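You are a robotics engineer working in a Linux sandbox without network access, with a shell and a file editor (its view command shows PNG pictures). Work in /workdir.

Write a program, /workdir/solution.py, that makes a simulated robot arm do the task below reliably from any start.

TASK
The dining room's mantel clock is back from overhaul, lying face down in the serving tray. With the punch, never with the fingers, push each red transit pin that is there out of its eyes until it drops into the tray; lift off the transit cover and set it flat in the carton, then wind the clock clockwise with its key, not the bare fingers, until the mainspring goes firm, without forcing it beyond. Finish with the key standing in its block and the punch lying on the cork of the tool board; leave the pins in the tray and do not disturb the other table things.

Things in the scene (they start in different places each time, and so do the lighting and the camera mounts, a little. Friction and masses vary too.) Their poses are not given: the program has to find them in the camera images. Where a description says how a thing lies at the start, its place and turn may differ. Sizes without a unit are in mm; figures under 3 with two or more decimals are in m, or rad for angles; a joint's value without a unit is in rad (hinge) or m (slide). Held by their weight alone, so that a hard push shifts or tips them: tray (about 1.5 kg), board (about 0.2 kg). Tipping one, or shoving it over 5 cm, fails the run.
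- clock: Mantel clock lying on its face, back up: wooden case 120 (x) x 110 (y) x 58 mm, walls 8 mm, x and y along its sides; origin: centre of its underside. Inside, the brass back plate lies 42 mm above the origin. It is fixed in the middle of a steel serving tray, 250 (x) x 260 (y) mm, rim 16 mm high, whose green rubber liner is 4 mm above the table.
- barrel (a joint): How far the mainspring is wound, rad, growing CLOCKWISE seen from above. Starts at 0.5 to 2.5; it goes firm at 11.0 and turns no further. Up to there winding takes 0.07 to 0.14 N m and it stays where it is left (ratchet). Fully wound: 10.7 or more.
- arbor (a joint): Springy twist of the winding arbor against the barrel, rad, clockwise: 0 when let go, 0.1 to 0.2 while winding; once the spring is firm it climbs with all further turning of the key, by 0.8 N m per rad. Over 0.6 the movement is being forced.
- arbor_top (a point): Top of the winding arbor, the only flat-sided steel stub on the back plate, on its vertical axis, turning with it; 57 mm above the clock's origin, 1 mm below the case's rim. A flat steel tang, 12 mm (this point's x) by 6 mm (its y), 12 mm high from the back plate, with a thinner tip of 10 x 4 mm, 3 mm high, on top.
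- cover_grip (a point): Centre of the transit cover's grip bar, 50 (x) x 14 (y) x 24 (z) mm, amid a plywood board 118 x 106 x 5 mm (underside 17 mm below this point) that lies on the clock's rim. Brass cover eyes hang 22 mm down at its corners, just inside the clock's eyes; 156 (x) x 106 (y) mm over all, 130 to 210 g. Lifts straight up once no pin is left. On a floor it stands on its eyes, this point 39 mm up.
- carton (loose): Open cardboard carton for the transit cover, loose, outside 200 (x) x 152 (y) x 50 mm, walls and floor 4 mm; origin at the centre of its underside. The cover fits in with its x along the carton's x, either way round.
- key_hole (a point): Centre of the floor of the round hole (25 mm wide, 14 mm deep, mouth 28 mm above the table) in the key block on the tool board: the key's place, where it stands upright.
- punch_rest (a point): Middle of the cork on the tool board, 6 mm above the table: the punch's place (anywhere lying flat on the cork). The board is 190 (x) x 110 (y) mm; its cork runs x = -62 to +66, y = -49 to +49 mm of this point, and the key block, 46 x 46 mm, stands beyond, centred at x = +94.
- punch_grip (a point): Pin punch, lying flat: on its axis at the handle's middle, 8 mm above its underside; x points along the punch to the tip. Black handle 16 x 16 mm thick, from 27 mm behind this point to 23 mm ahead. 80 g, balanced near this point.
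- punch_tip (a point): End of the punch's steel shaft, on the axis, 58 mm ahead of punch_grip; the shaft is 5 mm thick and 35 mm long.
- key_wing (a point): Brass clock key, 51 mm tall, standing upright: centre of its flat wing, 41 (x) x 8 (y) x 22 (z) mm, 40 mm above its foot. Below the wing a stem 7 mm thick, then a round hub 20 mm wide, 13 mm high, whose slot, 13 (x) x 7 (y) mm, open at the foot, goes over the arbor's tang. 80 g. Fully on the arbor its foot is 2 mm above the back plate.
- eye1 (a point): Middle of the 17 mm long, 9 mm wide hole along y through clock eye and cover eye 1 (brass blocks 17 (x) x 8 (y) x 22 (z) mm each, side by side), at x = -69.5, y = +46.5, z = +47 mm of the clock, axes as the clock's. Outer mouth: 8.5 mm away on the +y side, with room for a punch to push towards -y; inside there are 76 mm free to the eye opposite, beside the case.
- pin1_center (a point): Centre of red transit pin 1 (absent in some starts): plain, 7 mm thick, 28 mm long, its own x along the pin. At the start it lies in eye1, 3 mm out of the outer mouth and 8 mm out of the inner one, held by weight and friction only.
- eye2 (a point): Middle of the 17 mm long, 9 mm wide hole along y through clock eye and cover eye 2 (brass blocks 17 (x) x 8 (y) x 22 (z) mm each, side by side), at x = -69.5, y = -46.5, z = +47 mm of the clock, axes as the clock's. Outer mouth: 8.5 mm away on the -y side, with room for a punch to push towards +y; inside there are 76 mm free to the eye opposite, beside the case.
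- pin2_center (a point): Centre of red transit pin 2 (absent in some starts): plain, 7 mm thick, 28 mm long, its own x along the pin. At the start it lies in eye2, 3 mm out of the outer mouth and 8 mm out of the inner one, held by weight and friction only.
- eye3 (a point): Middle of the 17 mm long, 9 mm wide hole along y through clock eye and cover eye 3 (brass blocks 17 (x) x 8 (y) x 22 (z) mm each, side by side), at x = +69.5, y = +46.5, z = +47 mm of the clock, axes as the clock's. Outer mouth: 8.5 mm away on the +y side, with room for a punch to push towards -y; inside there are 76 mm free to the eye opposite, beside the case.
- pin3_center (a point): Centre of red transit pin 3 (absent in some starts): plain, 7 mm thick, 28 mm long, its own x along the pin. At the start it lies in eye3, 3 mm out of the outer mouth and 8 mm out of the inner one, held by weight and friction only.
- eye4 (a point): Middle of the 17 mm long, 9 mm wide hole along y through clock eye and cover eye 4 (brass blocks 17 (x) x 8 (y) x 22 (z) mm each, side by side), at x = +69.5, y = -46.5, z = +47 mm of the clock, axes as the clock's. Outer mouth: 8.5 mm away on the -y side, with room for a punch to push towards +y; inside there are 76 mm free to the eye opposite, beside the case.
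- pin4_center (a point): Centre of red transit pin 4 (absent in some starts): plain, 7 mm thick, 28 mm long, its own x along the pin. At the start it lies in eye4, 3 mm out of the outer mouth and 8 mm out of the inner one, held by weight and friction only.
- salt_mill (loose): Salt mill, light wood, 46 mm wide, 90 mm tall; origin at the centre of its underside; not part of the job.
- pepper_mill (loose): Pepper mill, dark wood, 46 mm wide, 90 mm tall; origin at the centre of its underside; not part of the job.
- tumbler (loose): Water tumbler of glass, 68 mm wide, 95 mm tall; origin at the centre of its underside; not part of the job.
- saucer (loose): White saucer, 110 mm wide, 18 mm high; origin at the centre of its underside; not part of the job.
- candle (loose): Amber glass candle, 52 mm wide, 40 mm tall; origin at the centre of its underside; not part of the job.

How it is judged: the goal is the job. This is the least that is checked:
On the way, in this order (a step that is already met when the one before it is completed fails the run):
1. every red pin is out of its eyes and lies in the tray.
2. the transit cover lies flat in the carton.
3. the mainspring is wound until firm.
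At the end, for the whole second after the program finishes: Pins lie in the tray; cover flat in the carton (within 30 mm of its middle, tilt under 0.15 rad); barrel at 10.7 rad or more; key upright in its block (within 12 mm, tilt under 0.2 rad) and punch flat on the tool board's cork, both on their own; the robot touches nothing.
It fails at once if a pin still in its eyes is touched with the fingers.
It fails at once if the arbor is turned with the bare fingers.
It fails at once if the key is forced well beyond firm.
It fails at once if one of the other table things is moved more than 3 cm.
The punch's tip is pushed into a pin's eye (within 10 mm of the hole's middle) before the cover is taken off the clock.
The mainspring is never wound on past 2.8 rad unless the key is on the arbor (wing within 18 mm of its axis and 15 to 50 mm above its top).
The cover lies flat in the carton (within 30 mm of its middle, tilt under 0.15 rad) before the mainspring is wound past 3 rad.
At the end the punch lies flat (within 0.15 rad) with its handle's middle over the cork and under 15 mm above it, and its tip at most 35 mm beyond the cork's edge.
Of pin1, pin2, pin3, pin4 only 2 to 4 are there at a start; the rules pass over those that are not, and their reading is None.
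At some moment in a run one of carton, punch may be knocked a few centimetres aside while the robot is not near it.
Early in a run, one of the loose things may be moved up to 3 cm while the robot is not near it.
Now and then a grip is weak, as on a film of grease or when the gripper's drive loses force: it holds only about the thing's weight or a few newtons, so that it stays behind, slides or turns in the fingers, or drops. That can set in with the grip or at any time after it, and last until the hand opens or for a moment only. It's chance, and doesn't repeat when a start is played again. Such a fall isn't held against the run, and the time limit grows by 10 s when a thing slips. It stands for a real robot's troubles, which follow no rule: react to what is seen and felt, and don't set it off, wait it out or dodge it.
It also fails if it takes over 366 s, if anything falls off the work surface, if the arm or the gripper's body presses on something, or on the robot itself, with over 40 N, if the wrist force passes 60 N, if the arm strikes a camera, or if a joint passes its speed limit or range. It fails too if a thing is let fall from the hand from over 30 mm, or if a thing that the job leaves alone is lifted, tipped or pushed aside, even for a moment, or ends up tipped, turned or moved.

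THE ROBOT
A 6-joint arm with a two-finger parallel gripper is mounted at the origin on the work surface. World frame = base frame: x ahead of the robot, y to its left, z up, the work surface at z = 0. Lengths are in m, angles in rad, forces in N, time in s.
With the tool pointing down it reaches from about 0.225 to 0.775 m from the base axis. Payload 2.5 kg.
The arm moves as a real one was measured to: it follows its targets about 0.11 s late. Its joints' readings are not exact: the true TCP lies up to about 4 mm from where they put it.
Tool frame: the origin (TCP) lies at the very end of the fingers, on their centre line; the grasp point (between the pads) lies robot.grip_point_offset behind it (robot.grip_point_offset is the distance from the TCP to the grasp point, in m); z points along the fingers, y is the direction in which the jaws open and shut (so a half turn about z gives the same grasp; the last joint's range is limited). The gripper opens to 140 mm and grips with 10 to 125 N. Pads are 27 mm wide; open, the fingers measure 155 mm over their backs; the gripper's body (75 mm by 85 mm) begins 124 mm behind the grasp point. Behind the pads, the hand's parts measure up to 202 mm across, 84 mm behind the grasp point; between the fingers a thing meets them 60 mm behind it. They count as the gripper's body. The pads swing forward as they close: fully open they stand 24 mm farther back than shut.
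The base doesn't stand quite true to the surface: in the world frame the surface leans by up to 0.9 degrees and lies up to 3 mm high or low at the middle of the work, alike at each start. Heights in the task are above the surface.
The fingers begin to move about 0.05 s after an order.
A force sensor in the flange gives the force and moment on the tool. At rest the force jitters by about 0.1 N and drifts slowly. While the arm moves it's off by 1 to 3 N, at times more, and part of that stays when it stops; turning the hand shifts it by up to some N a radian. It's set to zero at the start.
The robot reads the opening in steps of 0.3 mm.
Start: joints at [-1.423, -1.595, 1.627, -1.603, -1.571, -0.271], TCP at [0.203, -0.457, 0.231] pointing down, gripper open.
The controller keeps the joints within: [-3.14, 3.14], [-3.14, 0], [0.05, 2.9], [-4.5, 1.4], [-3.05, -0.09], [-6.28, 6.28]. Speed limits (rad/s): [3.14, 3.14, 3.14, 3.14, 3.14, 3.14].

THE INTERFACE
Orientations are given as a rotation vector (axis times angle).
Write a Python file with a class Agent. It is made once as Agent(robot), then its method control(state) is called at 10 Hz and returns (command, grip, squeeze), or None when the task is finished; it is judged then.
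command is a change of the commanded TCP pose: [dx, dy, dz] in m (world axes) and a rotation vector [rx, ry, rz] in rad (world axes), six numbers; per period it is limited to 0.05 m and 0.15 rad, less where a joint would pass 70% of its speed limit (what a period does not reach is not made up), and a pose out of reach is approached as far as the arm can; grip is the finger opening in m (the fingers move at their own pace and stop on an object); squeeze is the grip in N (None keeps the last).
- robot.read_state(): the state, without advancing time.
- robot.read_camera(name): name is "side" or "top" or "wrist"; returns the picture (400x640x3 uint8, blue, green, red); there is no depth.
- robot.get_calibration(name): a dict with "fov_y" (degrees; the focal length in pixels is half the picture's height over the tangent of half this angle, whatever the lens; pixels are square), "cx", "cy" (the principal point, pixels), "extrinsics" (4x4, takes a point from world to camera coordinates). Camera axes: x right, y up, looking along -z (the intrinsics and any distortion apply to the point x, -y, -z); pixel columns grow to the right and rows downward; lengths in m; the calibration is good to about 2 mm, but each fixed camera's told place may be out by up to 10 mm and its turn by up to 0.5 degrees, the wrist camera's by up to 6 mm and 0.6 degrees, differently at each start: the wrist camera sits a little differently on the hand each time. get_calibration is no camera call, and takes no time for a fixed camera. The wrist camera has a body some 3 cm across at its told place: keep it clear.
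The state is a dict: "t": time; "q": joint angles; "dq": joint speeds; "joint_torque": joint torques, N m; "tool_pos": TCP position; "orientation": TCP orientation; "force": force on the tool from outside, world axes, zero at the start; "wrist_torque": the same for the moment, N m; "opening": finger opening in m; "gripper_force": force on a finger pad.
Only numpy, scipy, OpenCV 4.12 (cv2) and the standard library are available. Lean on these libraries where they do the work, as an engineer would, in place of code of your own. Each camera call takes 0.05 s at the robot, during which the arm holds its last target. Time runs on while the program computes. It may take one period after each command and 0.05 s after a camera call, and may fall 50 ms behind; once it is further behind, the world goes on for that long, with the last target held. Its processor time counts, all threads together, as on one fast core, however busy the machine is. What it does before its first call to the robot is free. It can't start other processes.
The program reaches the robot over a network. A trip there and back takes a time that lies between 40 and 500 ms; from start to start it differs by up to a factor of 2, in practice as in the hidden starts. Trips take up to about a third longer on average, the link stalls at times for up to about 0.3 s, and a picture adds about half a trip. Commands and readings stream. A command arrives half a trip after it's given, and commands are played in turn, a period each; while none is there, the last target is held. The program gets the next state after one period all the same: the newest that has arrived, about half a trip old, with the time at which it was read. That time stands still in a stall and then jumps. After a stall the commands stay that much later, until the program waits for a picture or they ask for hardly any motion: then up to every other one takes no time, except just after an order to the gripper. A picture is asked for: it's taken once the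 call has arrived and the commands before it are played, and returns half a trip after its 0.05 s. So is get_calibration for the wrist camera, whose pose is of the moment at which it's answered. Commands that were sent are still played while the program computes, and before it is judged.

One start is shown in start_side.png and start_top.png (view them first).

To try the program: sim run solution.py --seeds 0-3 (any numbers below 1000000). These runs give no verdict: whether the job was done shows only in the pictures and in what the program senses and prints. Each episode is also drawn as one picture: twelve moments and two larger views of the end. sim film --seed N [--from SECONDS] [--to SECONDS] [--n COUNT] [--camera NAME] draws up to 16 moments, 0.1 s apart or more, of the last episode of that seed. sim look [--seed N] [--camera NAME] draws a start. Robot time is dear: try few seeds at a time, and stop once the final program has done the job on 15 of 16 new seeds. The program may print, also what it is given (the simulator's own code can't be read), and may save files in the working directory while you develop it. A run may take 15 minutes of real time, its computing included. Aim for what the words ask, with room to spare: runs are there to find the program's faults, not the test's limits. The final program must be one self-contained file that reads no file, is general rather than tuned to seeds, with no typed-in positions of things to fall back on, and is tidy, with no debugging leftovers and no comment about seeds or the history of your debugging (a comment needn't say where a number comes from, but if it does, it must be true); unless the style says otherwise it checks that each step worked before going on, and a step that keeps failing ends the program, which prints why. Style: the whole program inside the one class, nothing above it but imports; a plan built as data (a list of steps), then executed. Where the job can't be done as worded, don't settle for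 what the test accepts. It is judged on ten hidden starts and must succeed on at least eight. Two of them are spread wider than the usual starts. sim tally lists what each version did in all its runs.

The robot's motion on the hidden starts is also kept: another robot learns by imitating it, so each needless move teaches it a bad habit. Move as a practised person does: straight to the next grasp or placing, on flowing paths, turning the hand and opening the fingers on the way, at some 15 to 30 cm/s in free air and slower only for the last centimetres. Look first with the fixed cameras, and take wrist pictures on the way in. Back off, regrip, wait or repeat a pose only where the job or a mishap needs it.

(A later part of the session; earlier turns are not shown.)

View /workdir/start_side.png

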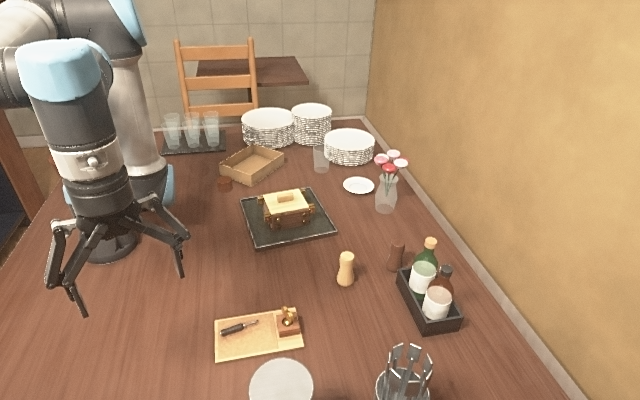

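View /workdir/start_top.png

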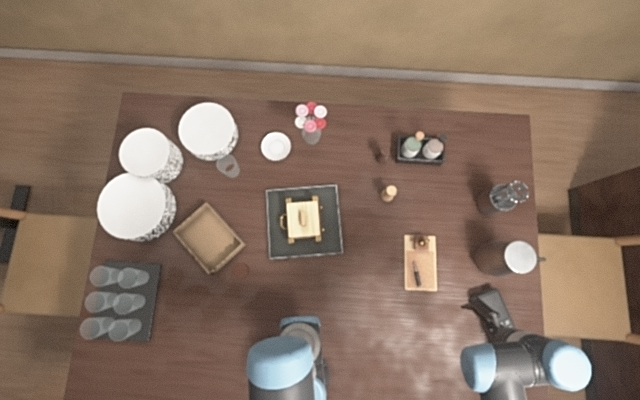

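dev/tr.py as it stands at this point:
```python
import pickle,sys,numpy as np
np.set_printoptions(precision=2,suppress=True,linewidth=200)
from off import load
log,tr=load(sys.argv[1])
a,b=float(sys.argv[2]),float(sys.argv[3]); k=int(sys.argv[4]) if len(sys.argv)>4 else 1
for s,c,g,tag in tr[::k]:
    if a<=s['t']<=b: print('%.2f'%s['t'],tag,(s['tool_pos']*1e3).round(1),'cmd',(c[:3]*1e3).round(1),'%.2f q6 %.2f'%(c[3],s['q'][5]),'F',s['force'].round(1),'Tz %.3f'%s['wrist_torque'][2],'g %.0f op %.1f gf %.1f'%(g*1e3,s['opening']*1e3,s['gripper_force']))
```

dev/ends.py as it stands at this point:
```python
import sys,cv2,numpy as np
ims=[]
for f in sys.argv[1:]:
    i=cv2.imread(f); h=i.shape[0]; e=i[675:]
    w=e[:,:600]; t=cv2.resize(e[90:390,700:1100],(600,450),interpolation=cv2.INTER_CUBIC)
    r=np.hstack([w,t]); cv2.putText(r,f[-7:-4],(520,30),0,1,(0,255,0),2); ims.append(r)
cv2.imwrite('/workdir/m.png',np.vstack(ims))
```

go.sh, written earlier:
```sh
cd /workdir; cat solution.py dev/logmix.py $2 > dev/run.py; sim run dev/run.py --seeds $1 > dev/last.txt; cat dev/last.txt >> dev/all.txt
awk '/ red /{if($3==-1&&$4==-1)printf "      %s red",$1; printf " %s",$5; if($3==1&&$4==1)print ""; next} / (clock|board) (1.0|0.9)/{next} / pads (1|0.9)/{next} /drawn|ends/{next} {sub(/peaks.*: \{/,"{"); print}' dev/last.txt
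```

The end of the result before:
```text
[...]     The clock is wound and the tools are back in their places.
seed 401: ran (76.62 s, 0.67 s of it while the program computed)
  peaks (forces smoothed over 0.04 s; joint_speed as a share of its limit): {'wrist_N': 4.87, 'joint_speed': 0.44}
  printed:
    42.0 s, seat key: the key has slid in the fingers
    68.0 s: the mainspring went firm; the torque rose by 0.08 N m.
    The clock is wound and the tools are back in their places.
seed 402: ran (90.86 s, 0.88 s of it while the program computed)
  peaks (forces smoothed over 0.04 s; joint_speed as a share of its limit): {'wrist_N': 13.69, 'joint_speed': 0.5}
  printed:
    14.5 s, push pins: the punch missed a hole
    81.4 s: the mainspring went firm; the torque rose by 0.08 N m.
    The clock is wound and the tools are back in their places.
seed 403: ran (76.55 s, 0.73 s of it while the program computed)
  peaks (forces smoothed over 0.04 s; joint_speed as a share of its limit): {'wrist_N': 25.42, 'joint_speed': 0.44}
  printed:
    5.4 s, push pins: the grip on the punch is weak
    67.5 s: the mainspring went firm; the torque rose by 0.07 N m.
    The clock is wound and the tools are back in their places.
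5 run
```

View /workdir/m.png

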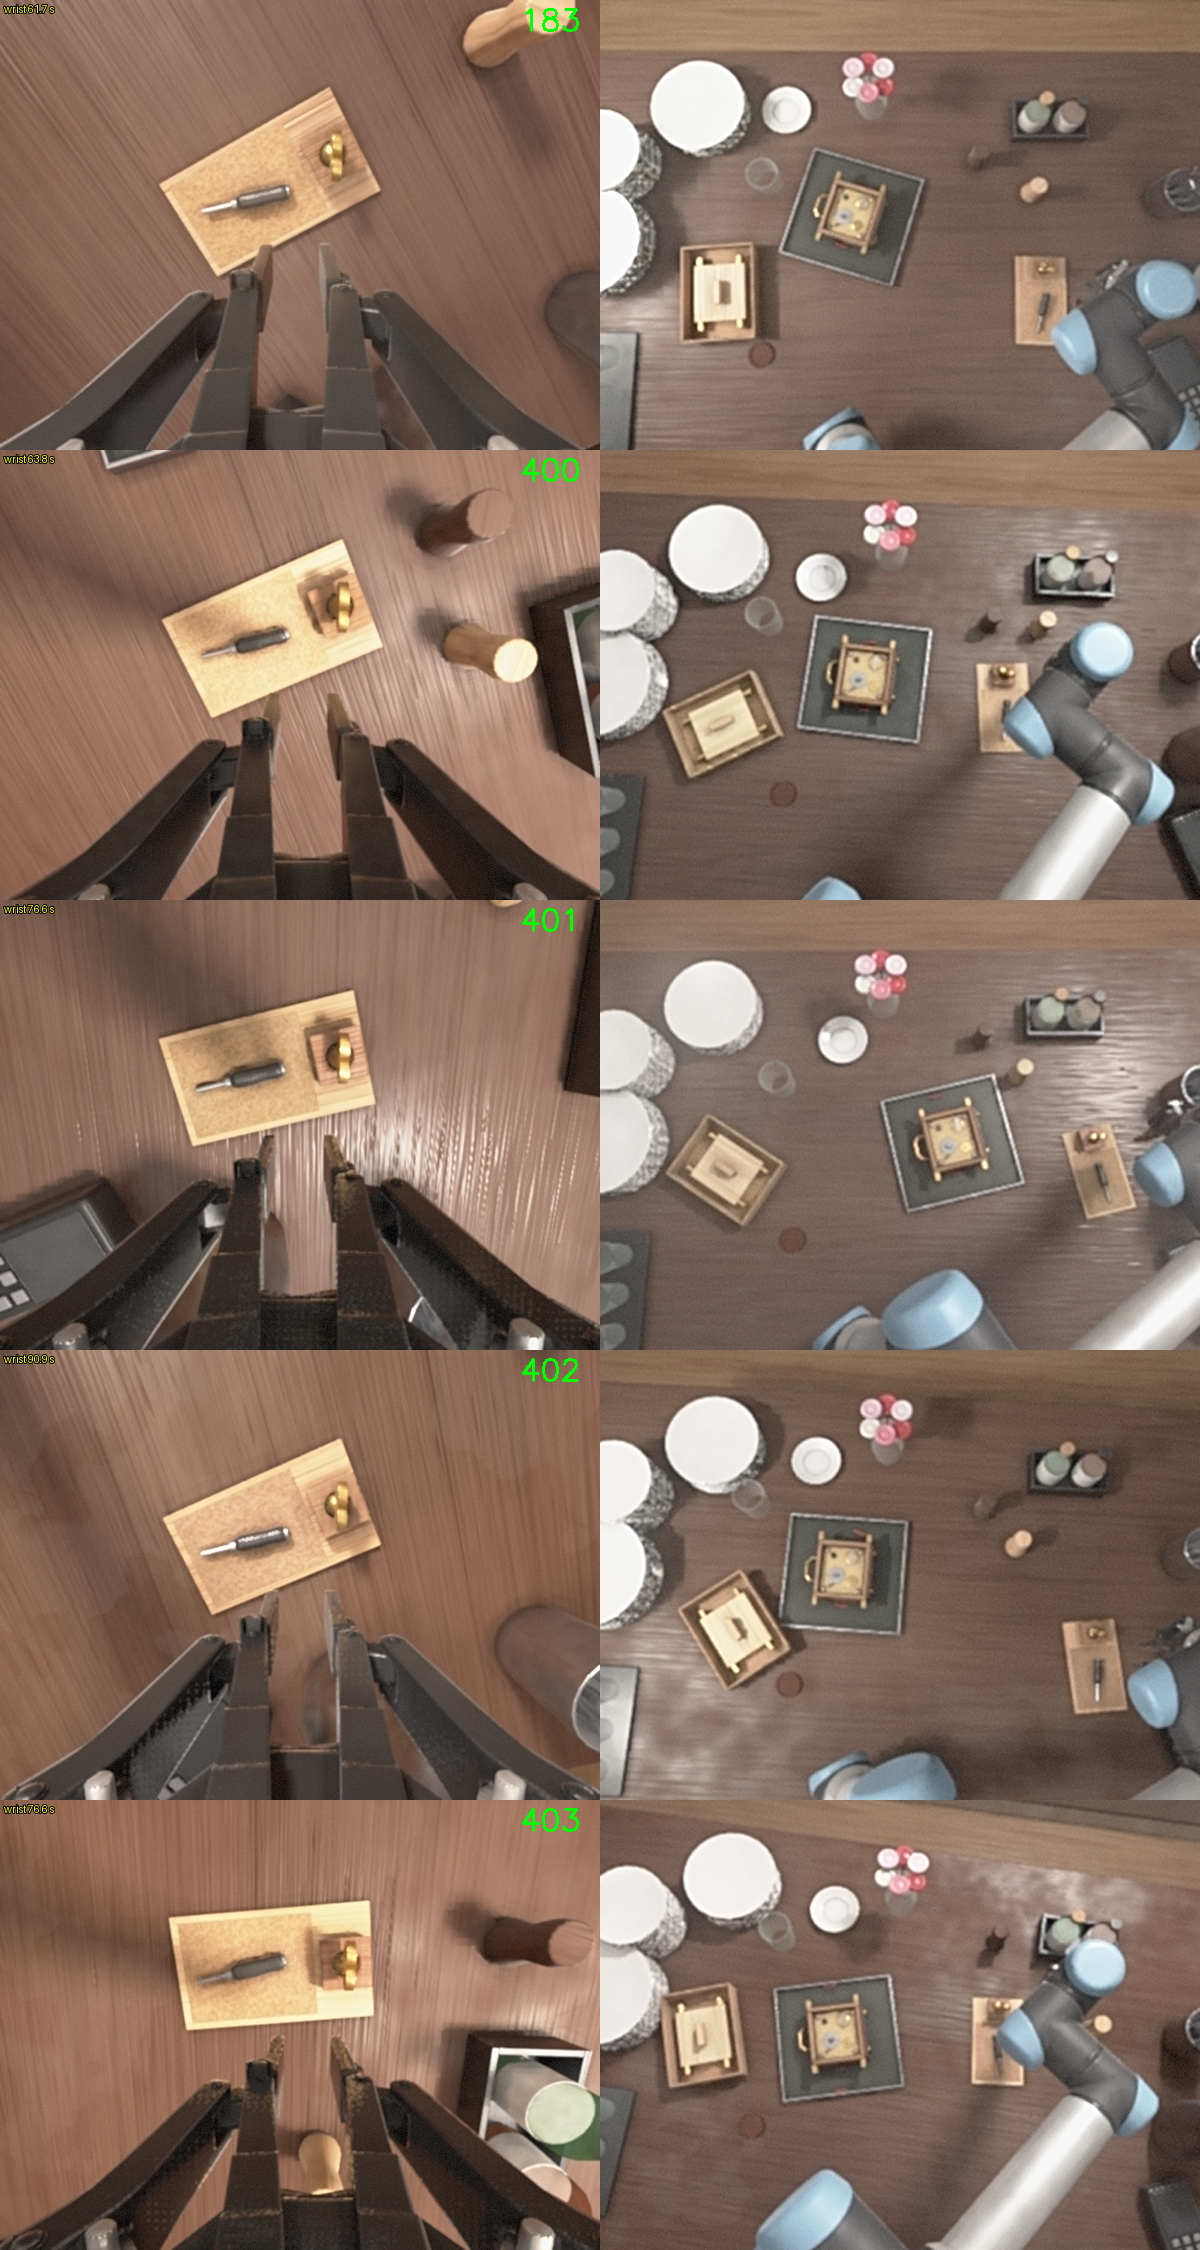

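```bash
cd /workdir; sim tally | tail -1; a=$(sim film --seed 401 --from 36.5 --to 42.1 --n 8 --camera wrist | awk '{print $2}'); b=$(sim film --seed 402 --from 8 --to 15 --n 16 --camera wrist| awk '{print $2}'); python3 -c "
import cv2,numpy as np
a,b=cv2.imread('$a'),cv2.imread('$b'); print(a.shape,b.shape); cv2.imwrite('m.png',np.vstack([a,b]))"
```

View /workdir/m.png

```text
version 31, solution.py as it stands: 5 runs, on seeds 183,400-403; peak wrist force 25 N, highest fall 16 mm, largest shift of a thing to be left alone 13 mm
(900, 1200, 3) (900, 1200, 3)
```

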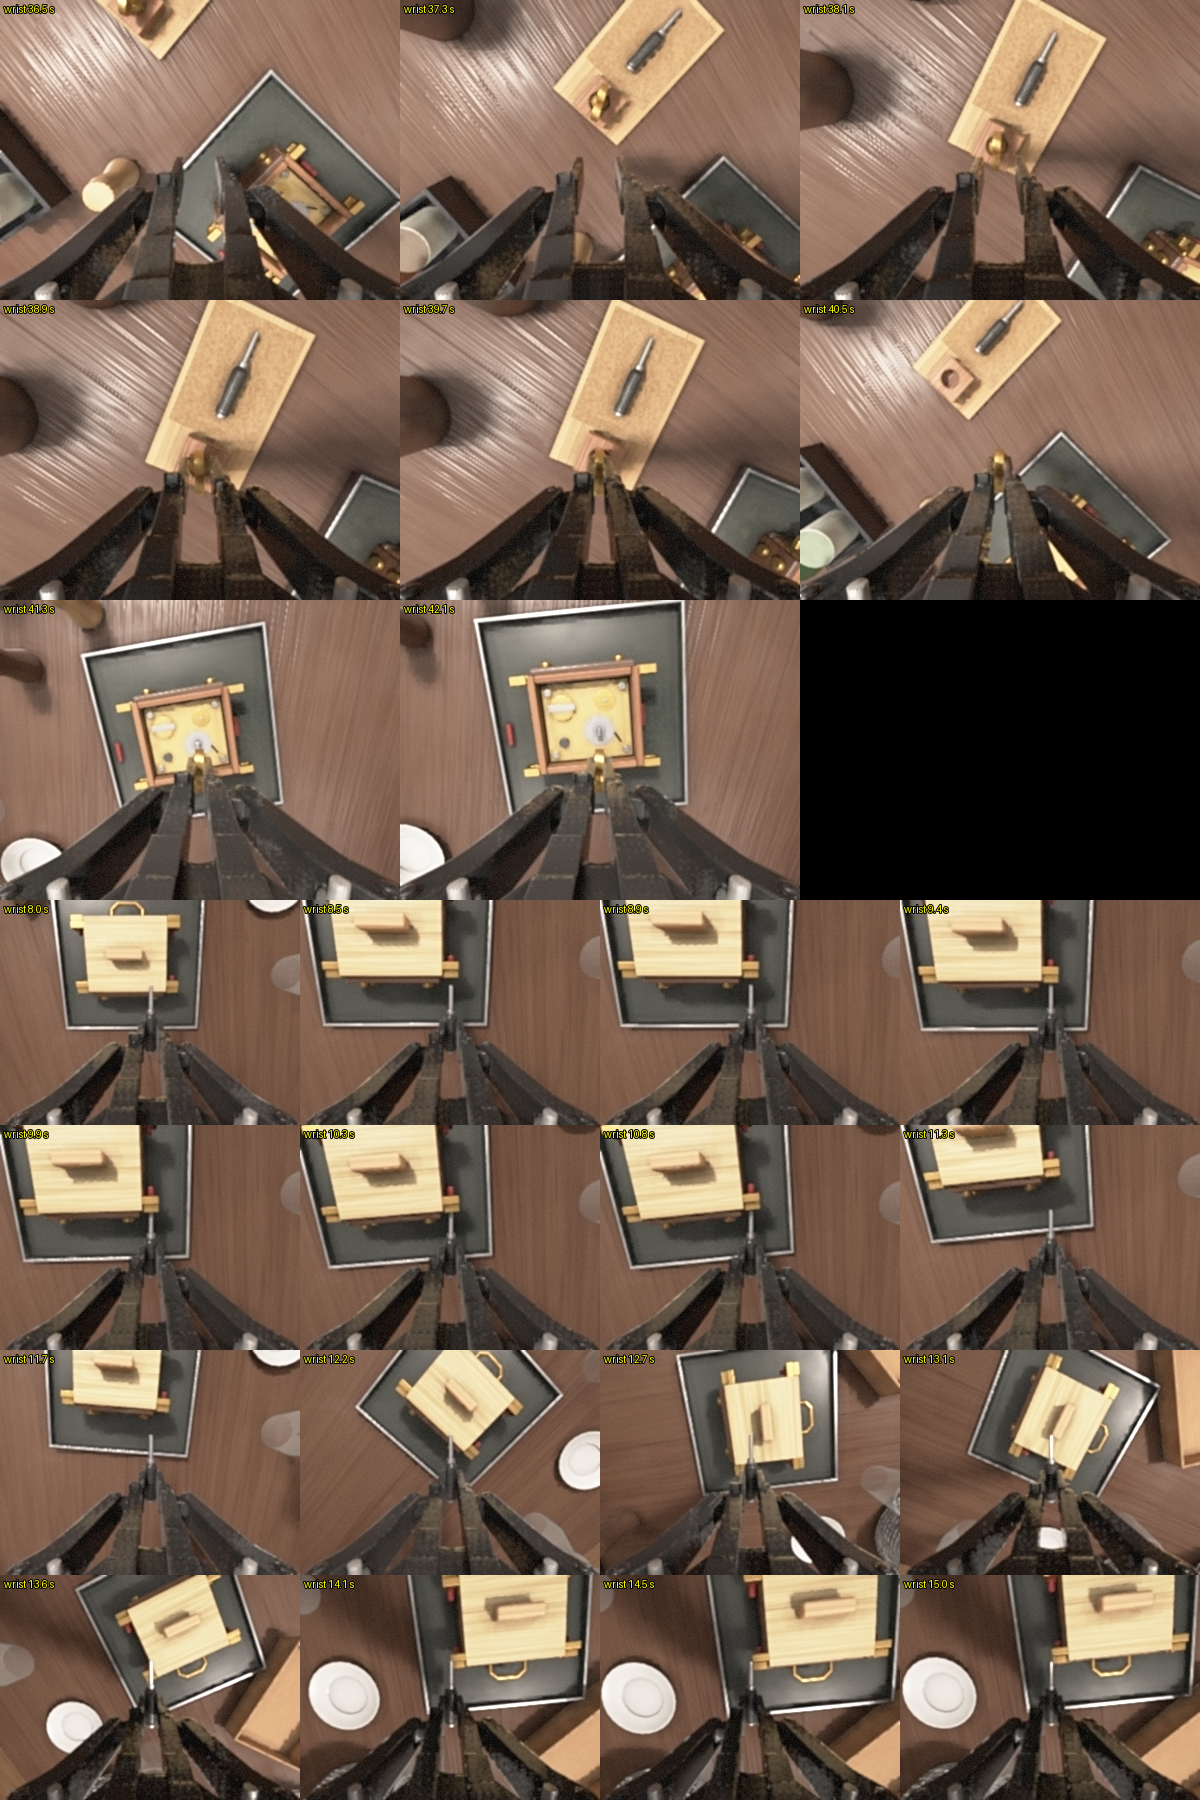

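```bash
cd /workdir; cat > dev/pins.py <<'E'

class Agent(Agent):
    def push_pin(self,e,s):
        try:
            yield from super().push_pin(e,s); print('tip',self.tip_height,self.belief[:8].round(4),self.belief[20:].round(2))
        except RuntimeError as x: print(x)
        yield from self.glide((self.way_out,self.target[3],0.1)); yield from self.photo(); self.locate('clock'); print(self.at('clock'))
        self.done|={n for n,_ in self.plan}; raise RuntimeError('end')
E
bash dev/go.sh 402 dev/pins.py >/dev/null; cat dev/last.txt | cut -c1-160;  f=$(grep -o "/workdir/data/r_.*pkl" dev/last.txt); cd dev; python3 tr.py $f 3.6 5.6; python3 tr.py $f 8.8 10.8
```

```text
seed 402: ran (13.08 s, 0.26 s of it while the program computed)
  peaks (forces smoothed over 0.04 s; joint_speed as a share of its limit): {'wrist_N': 2.61, 'joint_speed': 0.38}
  printed:
    /workdir/data/r_5297525065.pkl
      0.0 ends 18.6 5.15
      0.6 pads 0.929
      2.6 board 1.0 [380.69, -425.42, -2.65, 130.08]
      2.6 punch 0.856 [0.35, -0.435, 0.003] 0.393
      4.3 board 1.0 [380.12, -425.96, -3.62, 129.4]
      7.4 clock 0.98 [554.43, 106.42, 3.84, -130.75]
      7.4 red -1.0 -1.0 -0.025
      7.4 red 1.0 -1.0 0.341
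      7.4 red -1.0 1.0 0.251
      7.4 red 1.0 1.0 0.273
      8.9 clock 1.0 [554.53, 105.77, 3.36, -133.56]
    tip 0.005022746932812077 [-0.0007  0.      0.0045  0.0006  0.007  -0.0038  0.0028  0.0015] [0.37 0.3  0.25]
      11.7 clock 1.0 [554.48, 105.67, 3.48, -134.28]
    [0.55448119 0.10567104 0.00347664]
    11.7 s, push pins: end
    The clock is wound and the tools are back in their places.
seed 402 drawn, picture: /workdir/pics/film_152_402.png
1 run
3.65 take punch [ 348.3 -435.1   23.1] cmd [ 350.4 -435.     5.8] 0.39 q6 -1.53 F [ 2.  -0.5  0.1] Tz 0.022 g 36 op 35.9 gf 0.0
3.75 take punch [ 349.9 -434.9   14.3] cmd [ 350.4 -435.     5.3] 0.39 q6 -1.53 F [1.7 0.1 0.4] Tz 0.017 g 36 op 35.9 gf 0.0
3.85 take punch [ 350.3 -435.     9.1] cmd [ 350.4 -435.     5.3] 0.39 q6 -1.53 F [ 2.1 -0.4 -0.3] Tz 0.025 g 36 op 35.9 gf 0.0
3.94 take punch [ 350.3 -434.9    6.6] cmd [ 350.4 -435.     5.3] 0.39 q6 -1.53 F [ 1.6 -0.1 -0.5] Tz 0.022 g 0 op 35.9 gf 0.0
4.05 take punch [ 350.4 -435.     5.6] cmd [ 350.4 -435.     5.3] 0.39 q6 -1.53 F [1.9 0.2 0.3] Tz 0.022 g 0 op 35.9 gf 0.0
4.40 push pins [ 350.4 -435.1    5.5] cmd [ 350.4 -435.     8.7] 0.39 q6 -1.53 F [1.6 0.3 1.7] Tz 0.010 g 0 op 14.9 gf 19.3
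4.50 push pins [ 350.4 -435.1    5.5] cmd [ 350.4 -435.    18.8] 0.39 q6 -1.53 F [1.7 0.3 1.9] Tz 0.012 g 0 op 14.9 gf 19.3
4.60 push pins [ 350.4 -435.     5.6] cmd [ 350.4 -435.    35.7] 0.39 q6 -1.53 F [ 1.7  0.2 -0.7] Tz 0.012 g 0 op 14.9 gf 19.1
4.70 push pins [ 350.3 -434.8    8.3] cmd [ 350.4 -435.    59.3] 0.39 q6 -1.53 F [ 1.6  0.6 -1.6] Tz 0.016 g 0 op 14.9 gf 19.1
4.80 push pins [ 350.2 -434.8   16.8] cmd [ 351.6 -432.1   83.2] 0.40 q6 -1.53 F [ 1.6 -0.8 -2.5] Tz 0.037 g 0 op 14.9 gf 19.1
4.90 push pins [ 350.3 -434.9   31.9] cmd [ 355.1 -423.1  100.6] 0.42 q6 -1.53 F [ 1.8 -1.7 -2.3] Tz 0.023 g 0 op 14.9 gf 19.1
5.00 push pins [ 350.5 -434.9   53.2] cmd [ 361.1 -407.7  111.4] 0.45 q6 -1.53 F [ 0.9  1.  -0.3] Tz 0.006 g 0 op 14.9 gf 19.1
5.10 push pins [ 351.6 -432.6   76.4] cmd [ 369.6 -386.1  115.5] 0.50 q6 -1.53 F [ 0.4 -2.3 -0.1] Tz 0.013 g 0 op 14.9 gf 19.1
5.20 push pins [ 354.6 -425.    95.3] cmd [ 379.4 -361.2  116.1] 0.55 q6 -1.54 F [ 0.7 -1.4  0.8] Tz 0.013 g 0 op 14.9 gf 19.1
5.29 push pins [ 359.5 -412.7  107. ] cmd [ 389.3 -336.1  116.5] 0.61 q6 -1.54 F [ 1.2 -1.8  1.3] Tz 0.017 g 0 op 14.9 gf 19.1
5.39 push pins [ 367.2 -393.3  113.6] cmd [ 399.2 -311.   116.8] 0.66 q6 -1.56 F [ 1.1 -1.5 -0.2] Tz 0.033 g 0 op 14.9 gf 19.1
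5.50 push pins [ 377.3 -367.7  115.8] cmd [ 409.1 -285.8  117.2] 0.72 q6 -1.57 F [ 1.7 -1.2 -0.2] Tz 0.029 g 0 op 14.9 gf 19.1
5.60 push pins [ 387.1 -342.7  116.3] cmd [ 419.  -260.7  117.6] 0.77 q6 -1.58 F [ 2.1 -1.4 -0.1] Tz 0.021 g 0 op 14.9 gf 19.1
8.98 push pins [607.  -26.6  45.7] cmd [607.3 -24.9  45.6] 1.44 q6 -1.71 F [ 2.6  0.4 -0.4] Tz 0.043 g 0 op 14.9 gf 19.1
9.08 push pins [607.  -26.5  45.7] cmd [607.5 -22.8  45.5] 1.44 q6 -1.71 F [ 2.3  0.4 -0.4] Tz 0.040 g 0 op 14.9 gf 19.1
9.18 push pins [607.1 -26.2  45.6] cmd [607.9 -20.2  45.3] 1.44 q6 -1.71 F [ 2.1  0.4 -0.6] Tz 0.042 g 0 op 14.9 gf 19.1
9.28 push pins [607.2 -25.2  45.6] cmd [608.2 -17.7  45.2] 1.44 q6 -1.70 F [ 2.1  0.2 -0.7] Tz 0.032 g 0 op 14.9 gf 19.1
9.38 push pins [607.4 -23.3  45.4] cmd [608.4 -15.7  45.1] 1.44 q6 -1.70 F [ 2.4  0.3 -0.5] Tz 0.025 g 0 op 14.9 gf 19.1
9.48 push pins [607.7 -20.9  45.3] cmd [608.6 -14.   45.1] 1.44 q6 -1.69 F [ 1.7  0.  -0.7] Tz 0.025 g 0 op 14.9 gf 19.1
9.58 push pins [608.  -18.4  45.1] cmd [608.9 -12.3  45.1] 1.44 q6 -1.69 F [ 2.3  0.2 -0.9] Tz 0.031 g 0 op 14.9 gf 19.1
9.68 push pins [608.3 -16.2  45. ] cmd [609.2 -10.1  45.1] 1.44 q6 -1.69 F [ 2.6  0.8 -1.1] Tz 0.044 g 0 op 14.9 gf 19.1
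9.78 push pins [608.5 -14.4  45. ] cmd [609.6  -7.2  45.1] 1.44 q6 -1.68 F [ 2.3  1.  -0.4] Tz 0.050 g 0 op 14.9 gf 19.1
9.88 push pins [608.8 -12.7  45. ] cmd [610.   -3.7  45.1] 1.44 q6 -1.68 F [ 2.8  0.  -0.9] Tz 0.030 g 0 op 14.9 gf 19.1
9.97 push pins [609.  -10.8  45. ] cmd [610.5  -0.1  45.1] 1.44 q6 -1.68 F [ 3.   0.6 -0.8] Tz 0.038 g 0 op 14.9 gf 19.1
10.08 push pins [609.4  -7.9  45. ] cmd [610.9   2.9  45.1] 1.44 q6 -1.67 F [ 1.8  0.6 -0.5] Tz 0.033 g 0 op 14.9 gf 19.1
10.18 push pins [609.8  -4.9  45. ] cmd [611.2   4.9  45.1] 1.44 q6 -1.67 F [ 2.2  0.3 -1.2] Tz 0.035 g 0 op 14.9 gf 19.1
10.28 push pins [610.3  -1.   45. ] cmd [611.3   5.9  45.1] 1.44 q6 -1.66 F [ 2.3  1.2 -1.1] Tz 0.038 g 0 op 14.9 gf 19.1
10.38 push pins [610.7   2.1  45. ] cmd [611.4   6.2  45.1] 1.44 q6 -1.66 F [ 1.7  0.6 -0.9] Tz 0.036 g 0 op 14.9 gf 19.1
10.48 push pins [611.    4.3  45. ] cmd [611.2   5.   45.1] 1.44 q6 -1.65 F [ 2.2  0.6 -0. ] Tz 0.042 g 0 op 14.9 gf 19.1
10.57 push pins [611.2   5.5  45. ] cmd [610.7   1.2  45.2] 1.44 q6 -1.65 F [ 2.3  0.7 -0.4] Tz 0.039 g 0 op 14.9 gf 19.1
10.68 push pins [611.3   6.   45. ] cmd [609.9  -5.   45.3] 1.44 q6 -1.65 F [ 2.9  0.7 -0.4] Tz 0.032 g 0 op 14.9 gf 19.1
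10.78 push pins [611.1   5.   45.1] cmd [608.8 -13.6  45.4] 1.44 q6 -1.65 F [ 2.9  1.  -0.6] Tz 0.051 g 0 op 14.9 gf 19.1
```

```bash
cd /workdir; md5sum solution.py; sim run solution.py --seeds 404-407 | tee -a dev/final.txt | grep -v drawn; python3 dev/ends.py $(ls -t pics/film_*_???.png | head -4 | sort)
```

View /workdir/m.png

```text
0d8a5976adc42f81c505d97da240bfd0  solution.py
seed 404: ran (70.73 s, 0.47 s of it while the program computed)
  peaks (forces smoothed over 0.04 s; joint_speed as a share of its limit): {'wrist_N': 3.71, 'joint_speed': 0.57}
  printed:
    61.8 s: the mainspring went firm; the torque rose by 0.07 N m.
    The clock is wound and the tools are back in their places.
seed 405: ran (62.1 s, 0.49 s of it while the program computed)
  peaks (forces smoothed over 0.04 s; joint_speed as a share of its limit): {'wrist_N': 2.18, 'joint_speed': 0.44}
  printed:
    52.8 s: the mainspring went firm; the torque rose by 0.07 N m.
    The clock is wound and the tools are back in their places.
seed 406: ran (87.36 s, 1.02 s of it while the program computed)
  peaks (forces smoothed over 0.04 s; joint_speed as a share of its limit): {'wrist_N': 3.09, 'joint_speed': 0.44}
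  printed:
    43.6 s, seat key: the grip on the key is weak
    63.0 s: the mainspring went firm; the torque rose by 0.09 N m.
    70.3 s, withdraw: the punch is off the cork
    76.2 s, lay punch: the punch slipped out of the fingers
    The clock is wound and the tools are back in their places.
seed 407: ran (66.62 s, 0.57 s of it while the program computed)
  peaks (forces smoothed over 0.04 s; joint_speed as a share of its limit): {'wrist_N': 5.2, 'joint_speed': 0.44}
  printed:
    57.4 s: the mainspring went firm; the torque rose by 0.09 N m.
    The clock is wound and the tools are back in their places.
4 run
```

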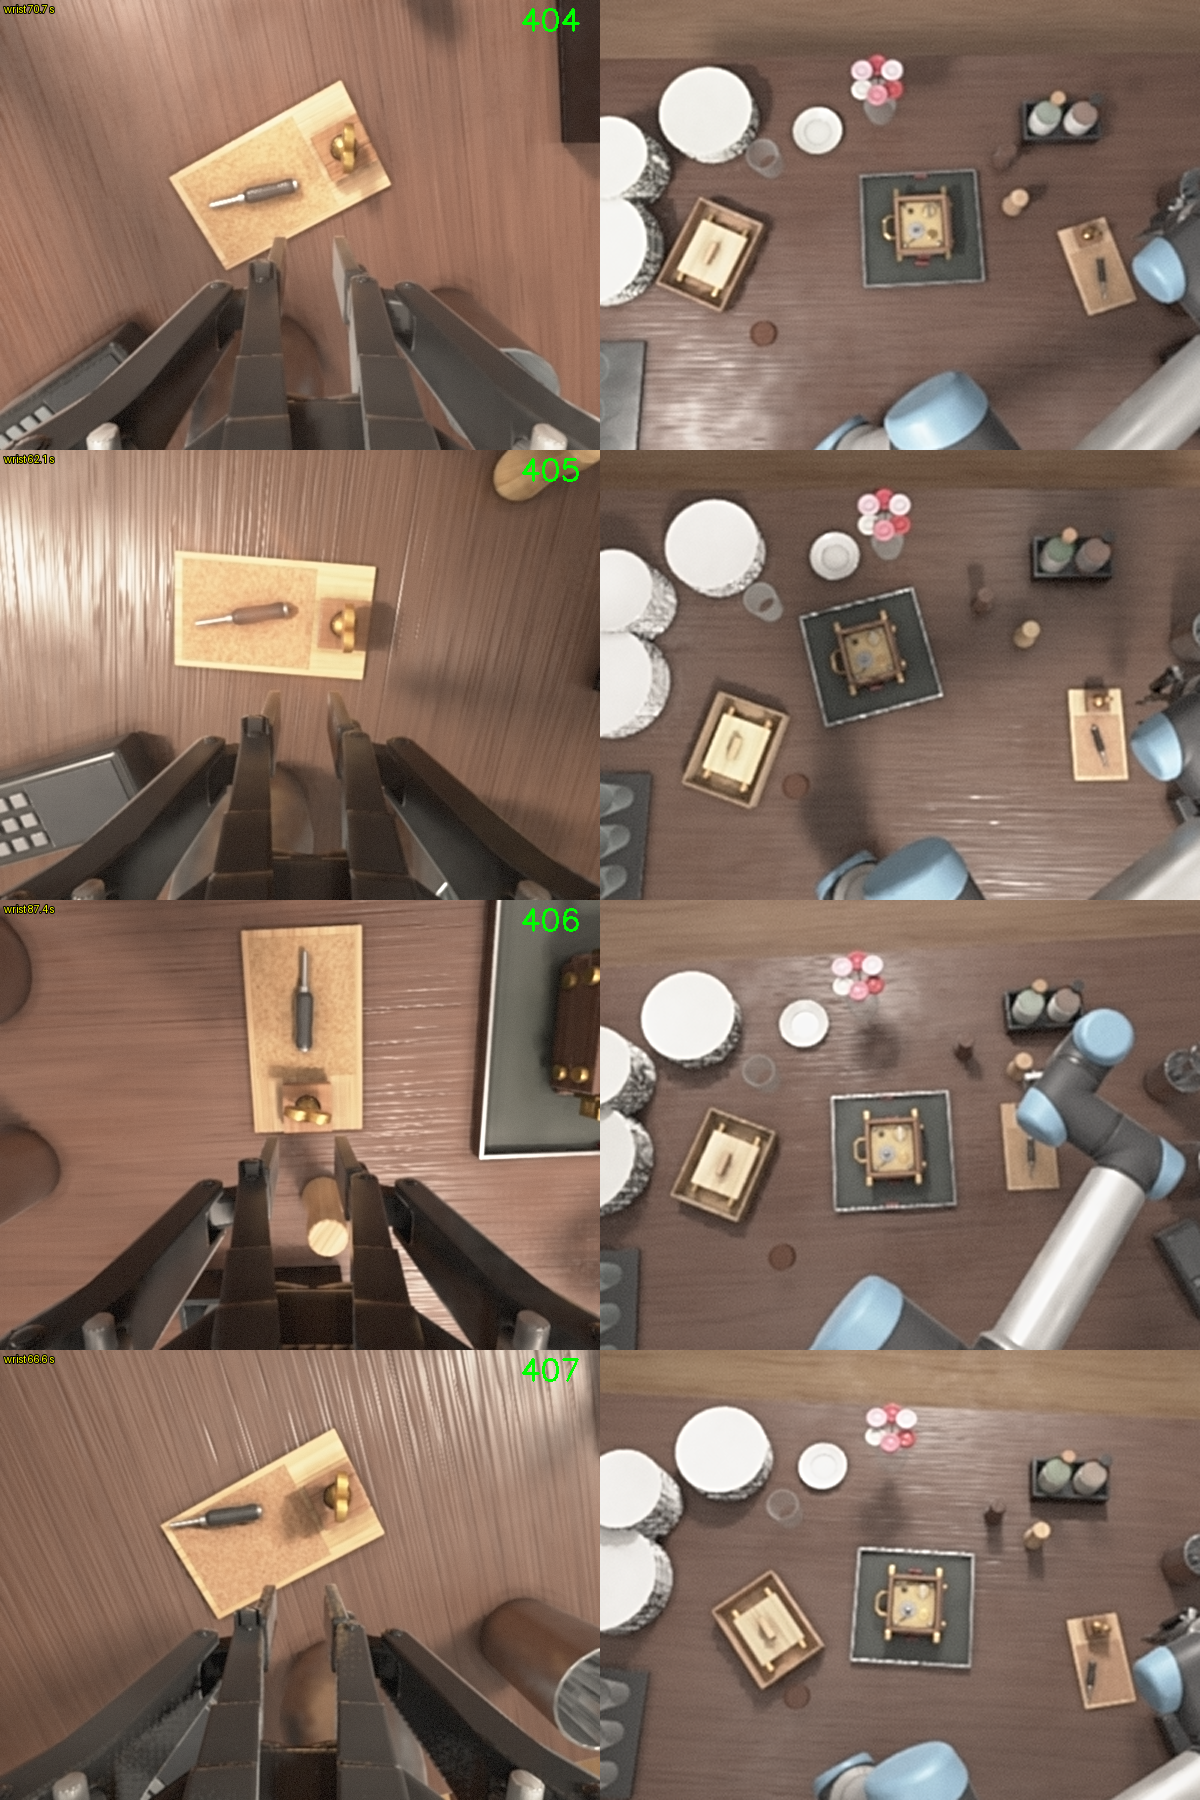

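```bash
cd /workdir; sim run solution.py --seeds 408-411 | tee -a dev/final.txt | grep -v drawn; python3 dev/ends.py $(ls -t pics/film_*_???.png | head -4 | sort)
```

View /workdir/m.png

```text
seed 408: ran (68.01 s, 0.42 s of it while the program computed)
  peaks (forces smoothed over 0.04 s; joint_speed as a share of its limit): {'wrist_N': 2.43, 'joint_speed': 0.56}
  printed:
    59.2 s: the mainspring went firm; the torque rose by 0.07 N m.
    The clock is wound and the tools are back in their places.
seed 409: ran (55.57 s, 0.53 s of it while the program computed)
  peaks (forces smoothed over 0.04 s; joint_speed as a share of its limit): {'wrist_N': 3.25, 'joint_speed': 0.59}
  printed:
    47.2 s: the mainspring went firm; the torque rose by 0.09 N m.
    The clock is wound and the tools are back in their places.
seed 410: ran (67.44 s, 0.53 s of it while the program computed)
  peaks (forces smoothed over 0.04 s; joint_speed as a share of its limit): {'wrist_N': 3.31, 'joint_speed': 0.52}
  printed:
    58.6 s: the mainspring went firm; the torque rose by 0.08 N m.
    The clock is wound and the tools are back in their places.
seed 411: ran (82.32 s, 0.74 s of it while the program computed)
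  peaks (forces smoothed over 0.04 s; joint_speed as a share of its limit): {'wrist_N': 4.21, 'joint_speed': 0.57}
  printed:
    13.6 s, push pins: the punch missed a hole
    73.2 s: the mainspring went firm; the torque rose by 0.08 N m.
    The clock is wound and the tools are back in their places.
4 run
```

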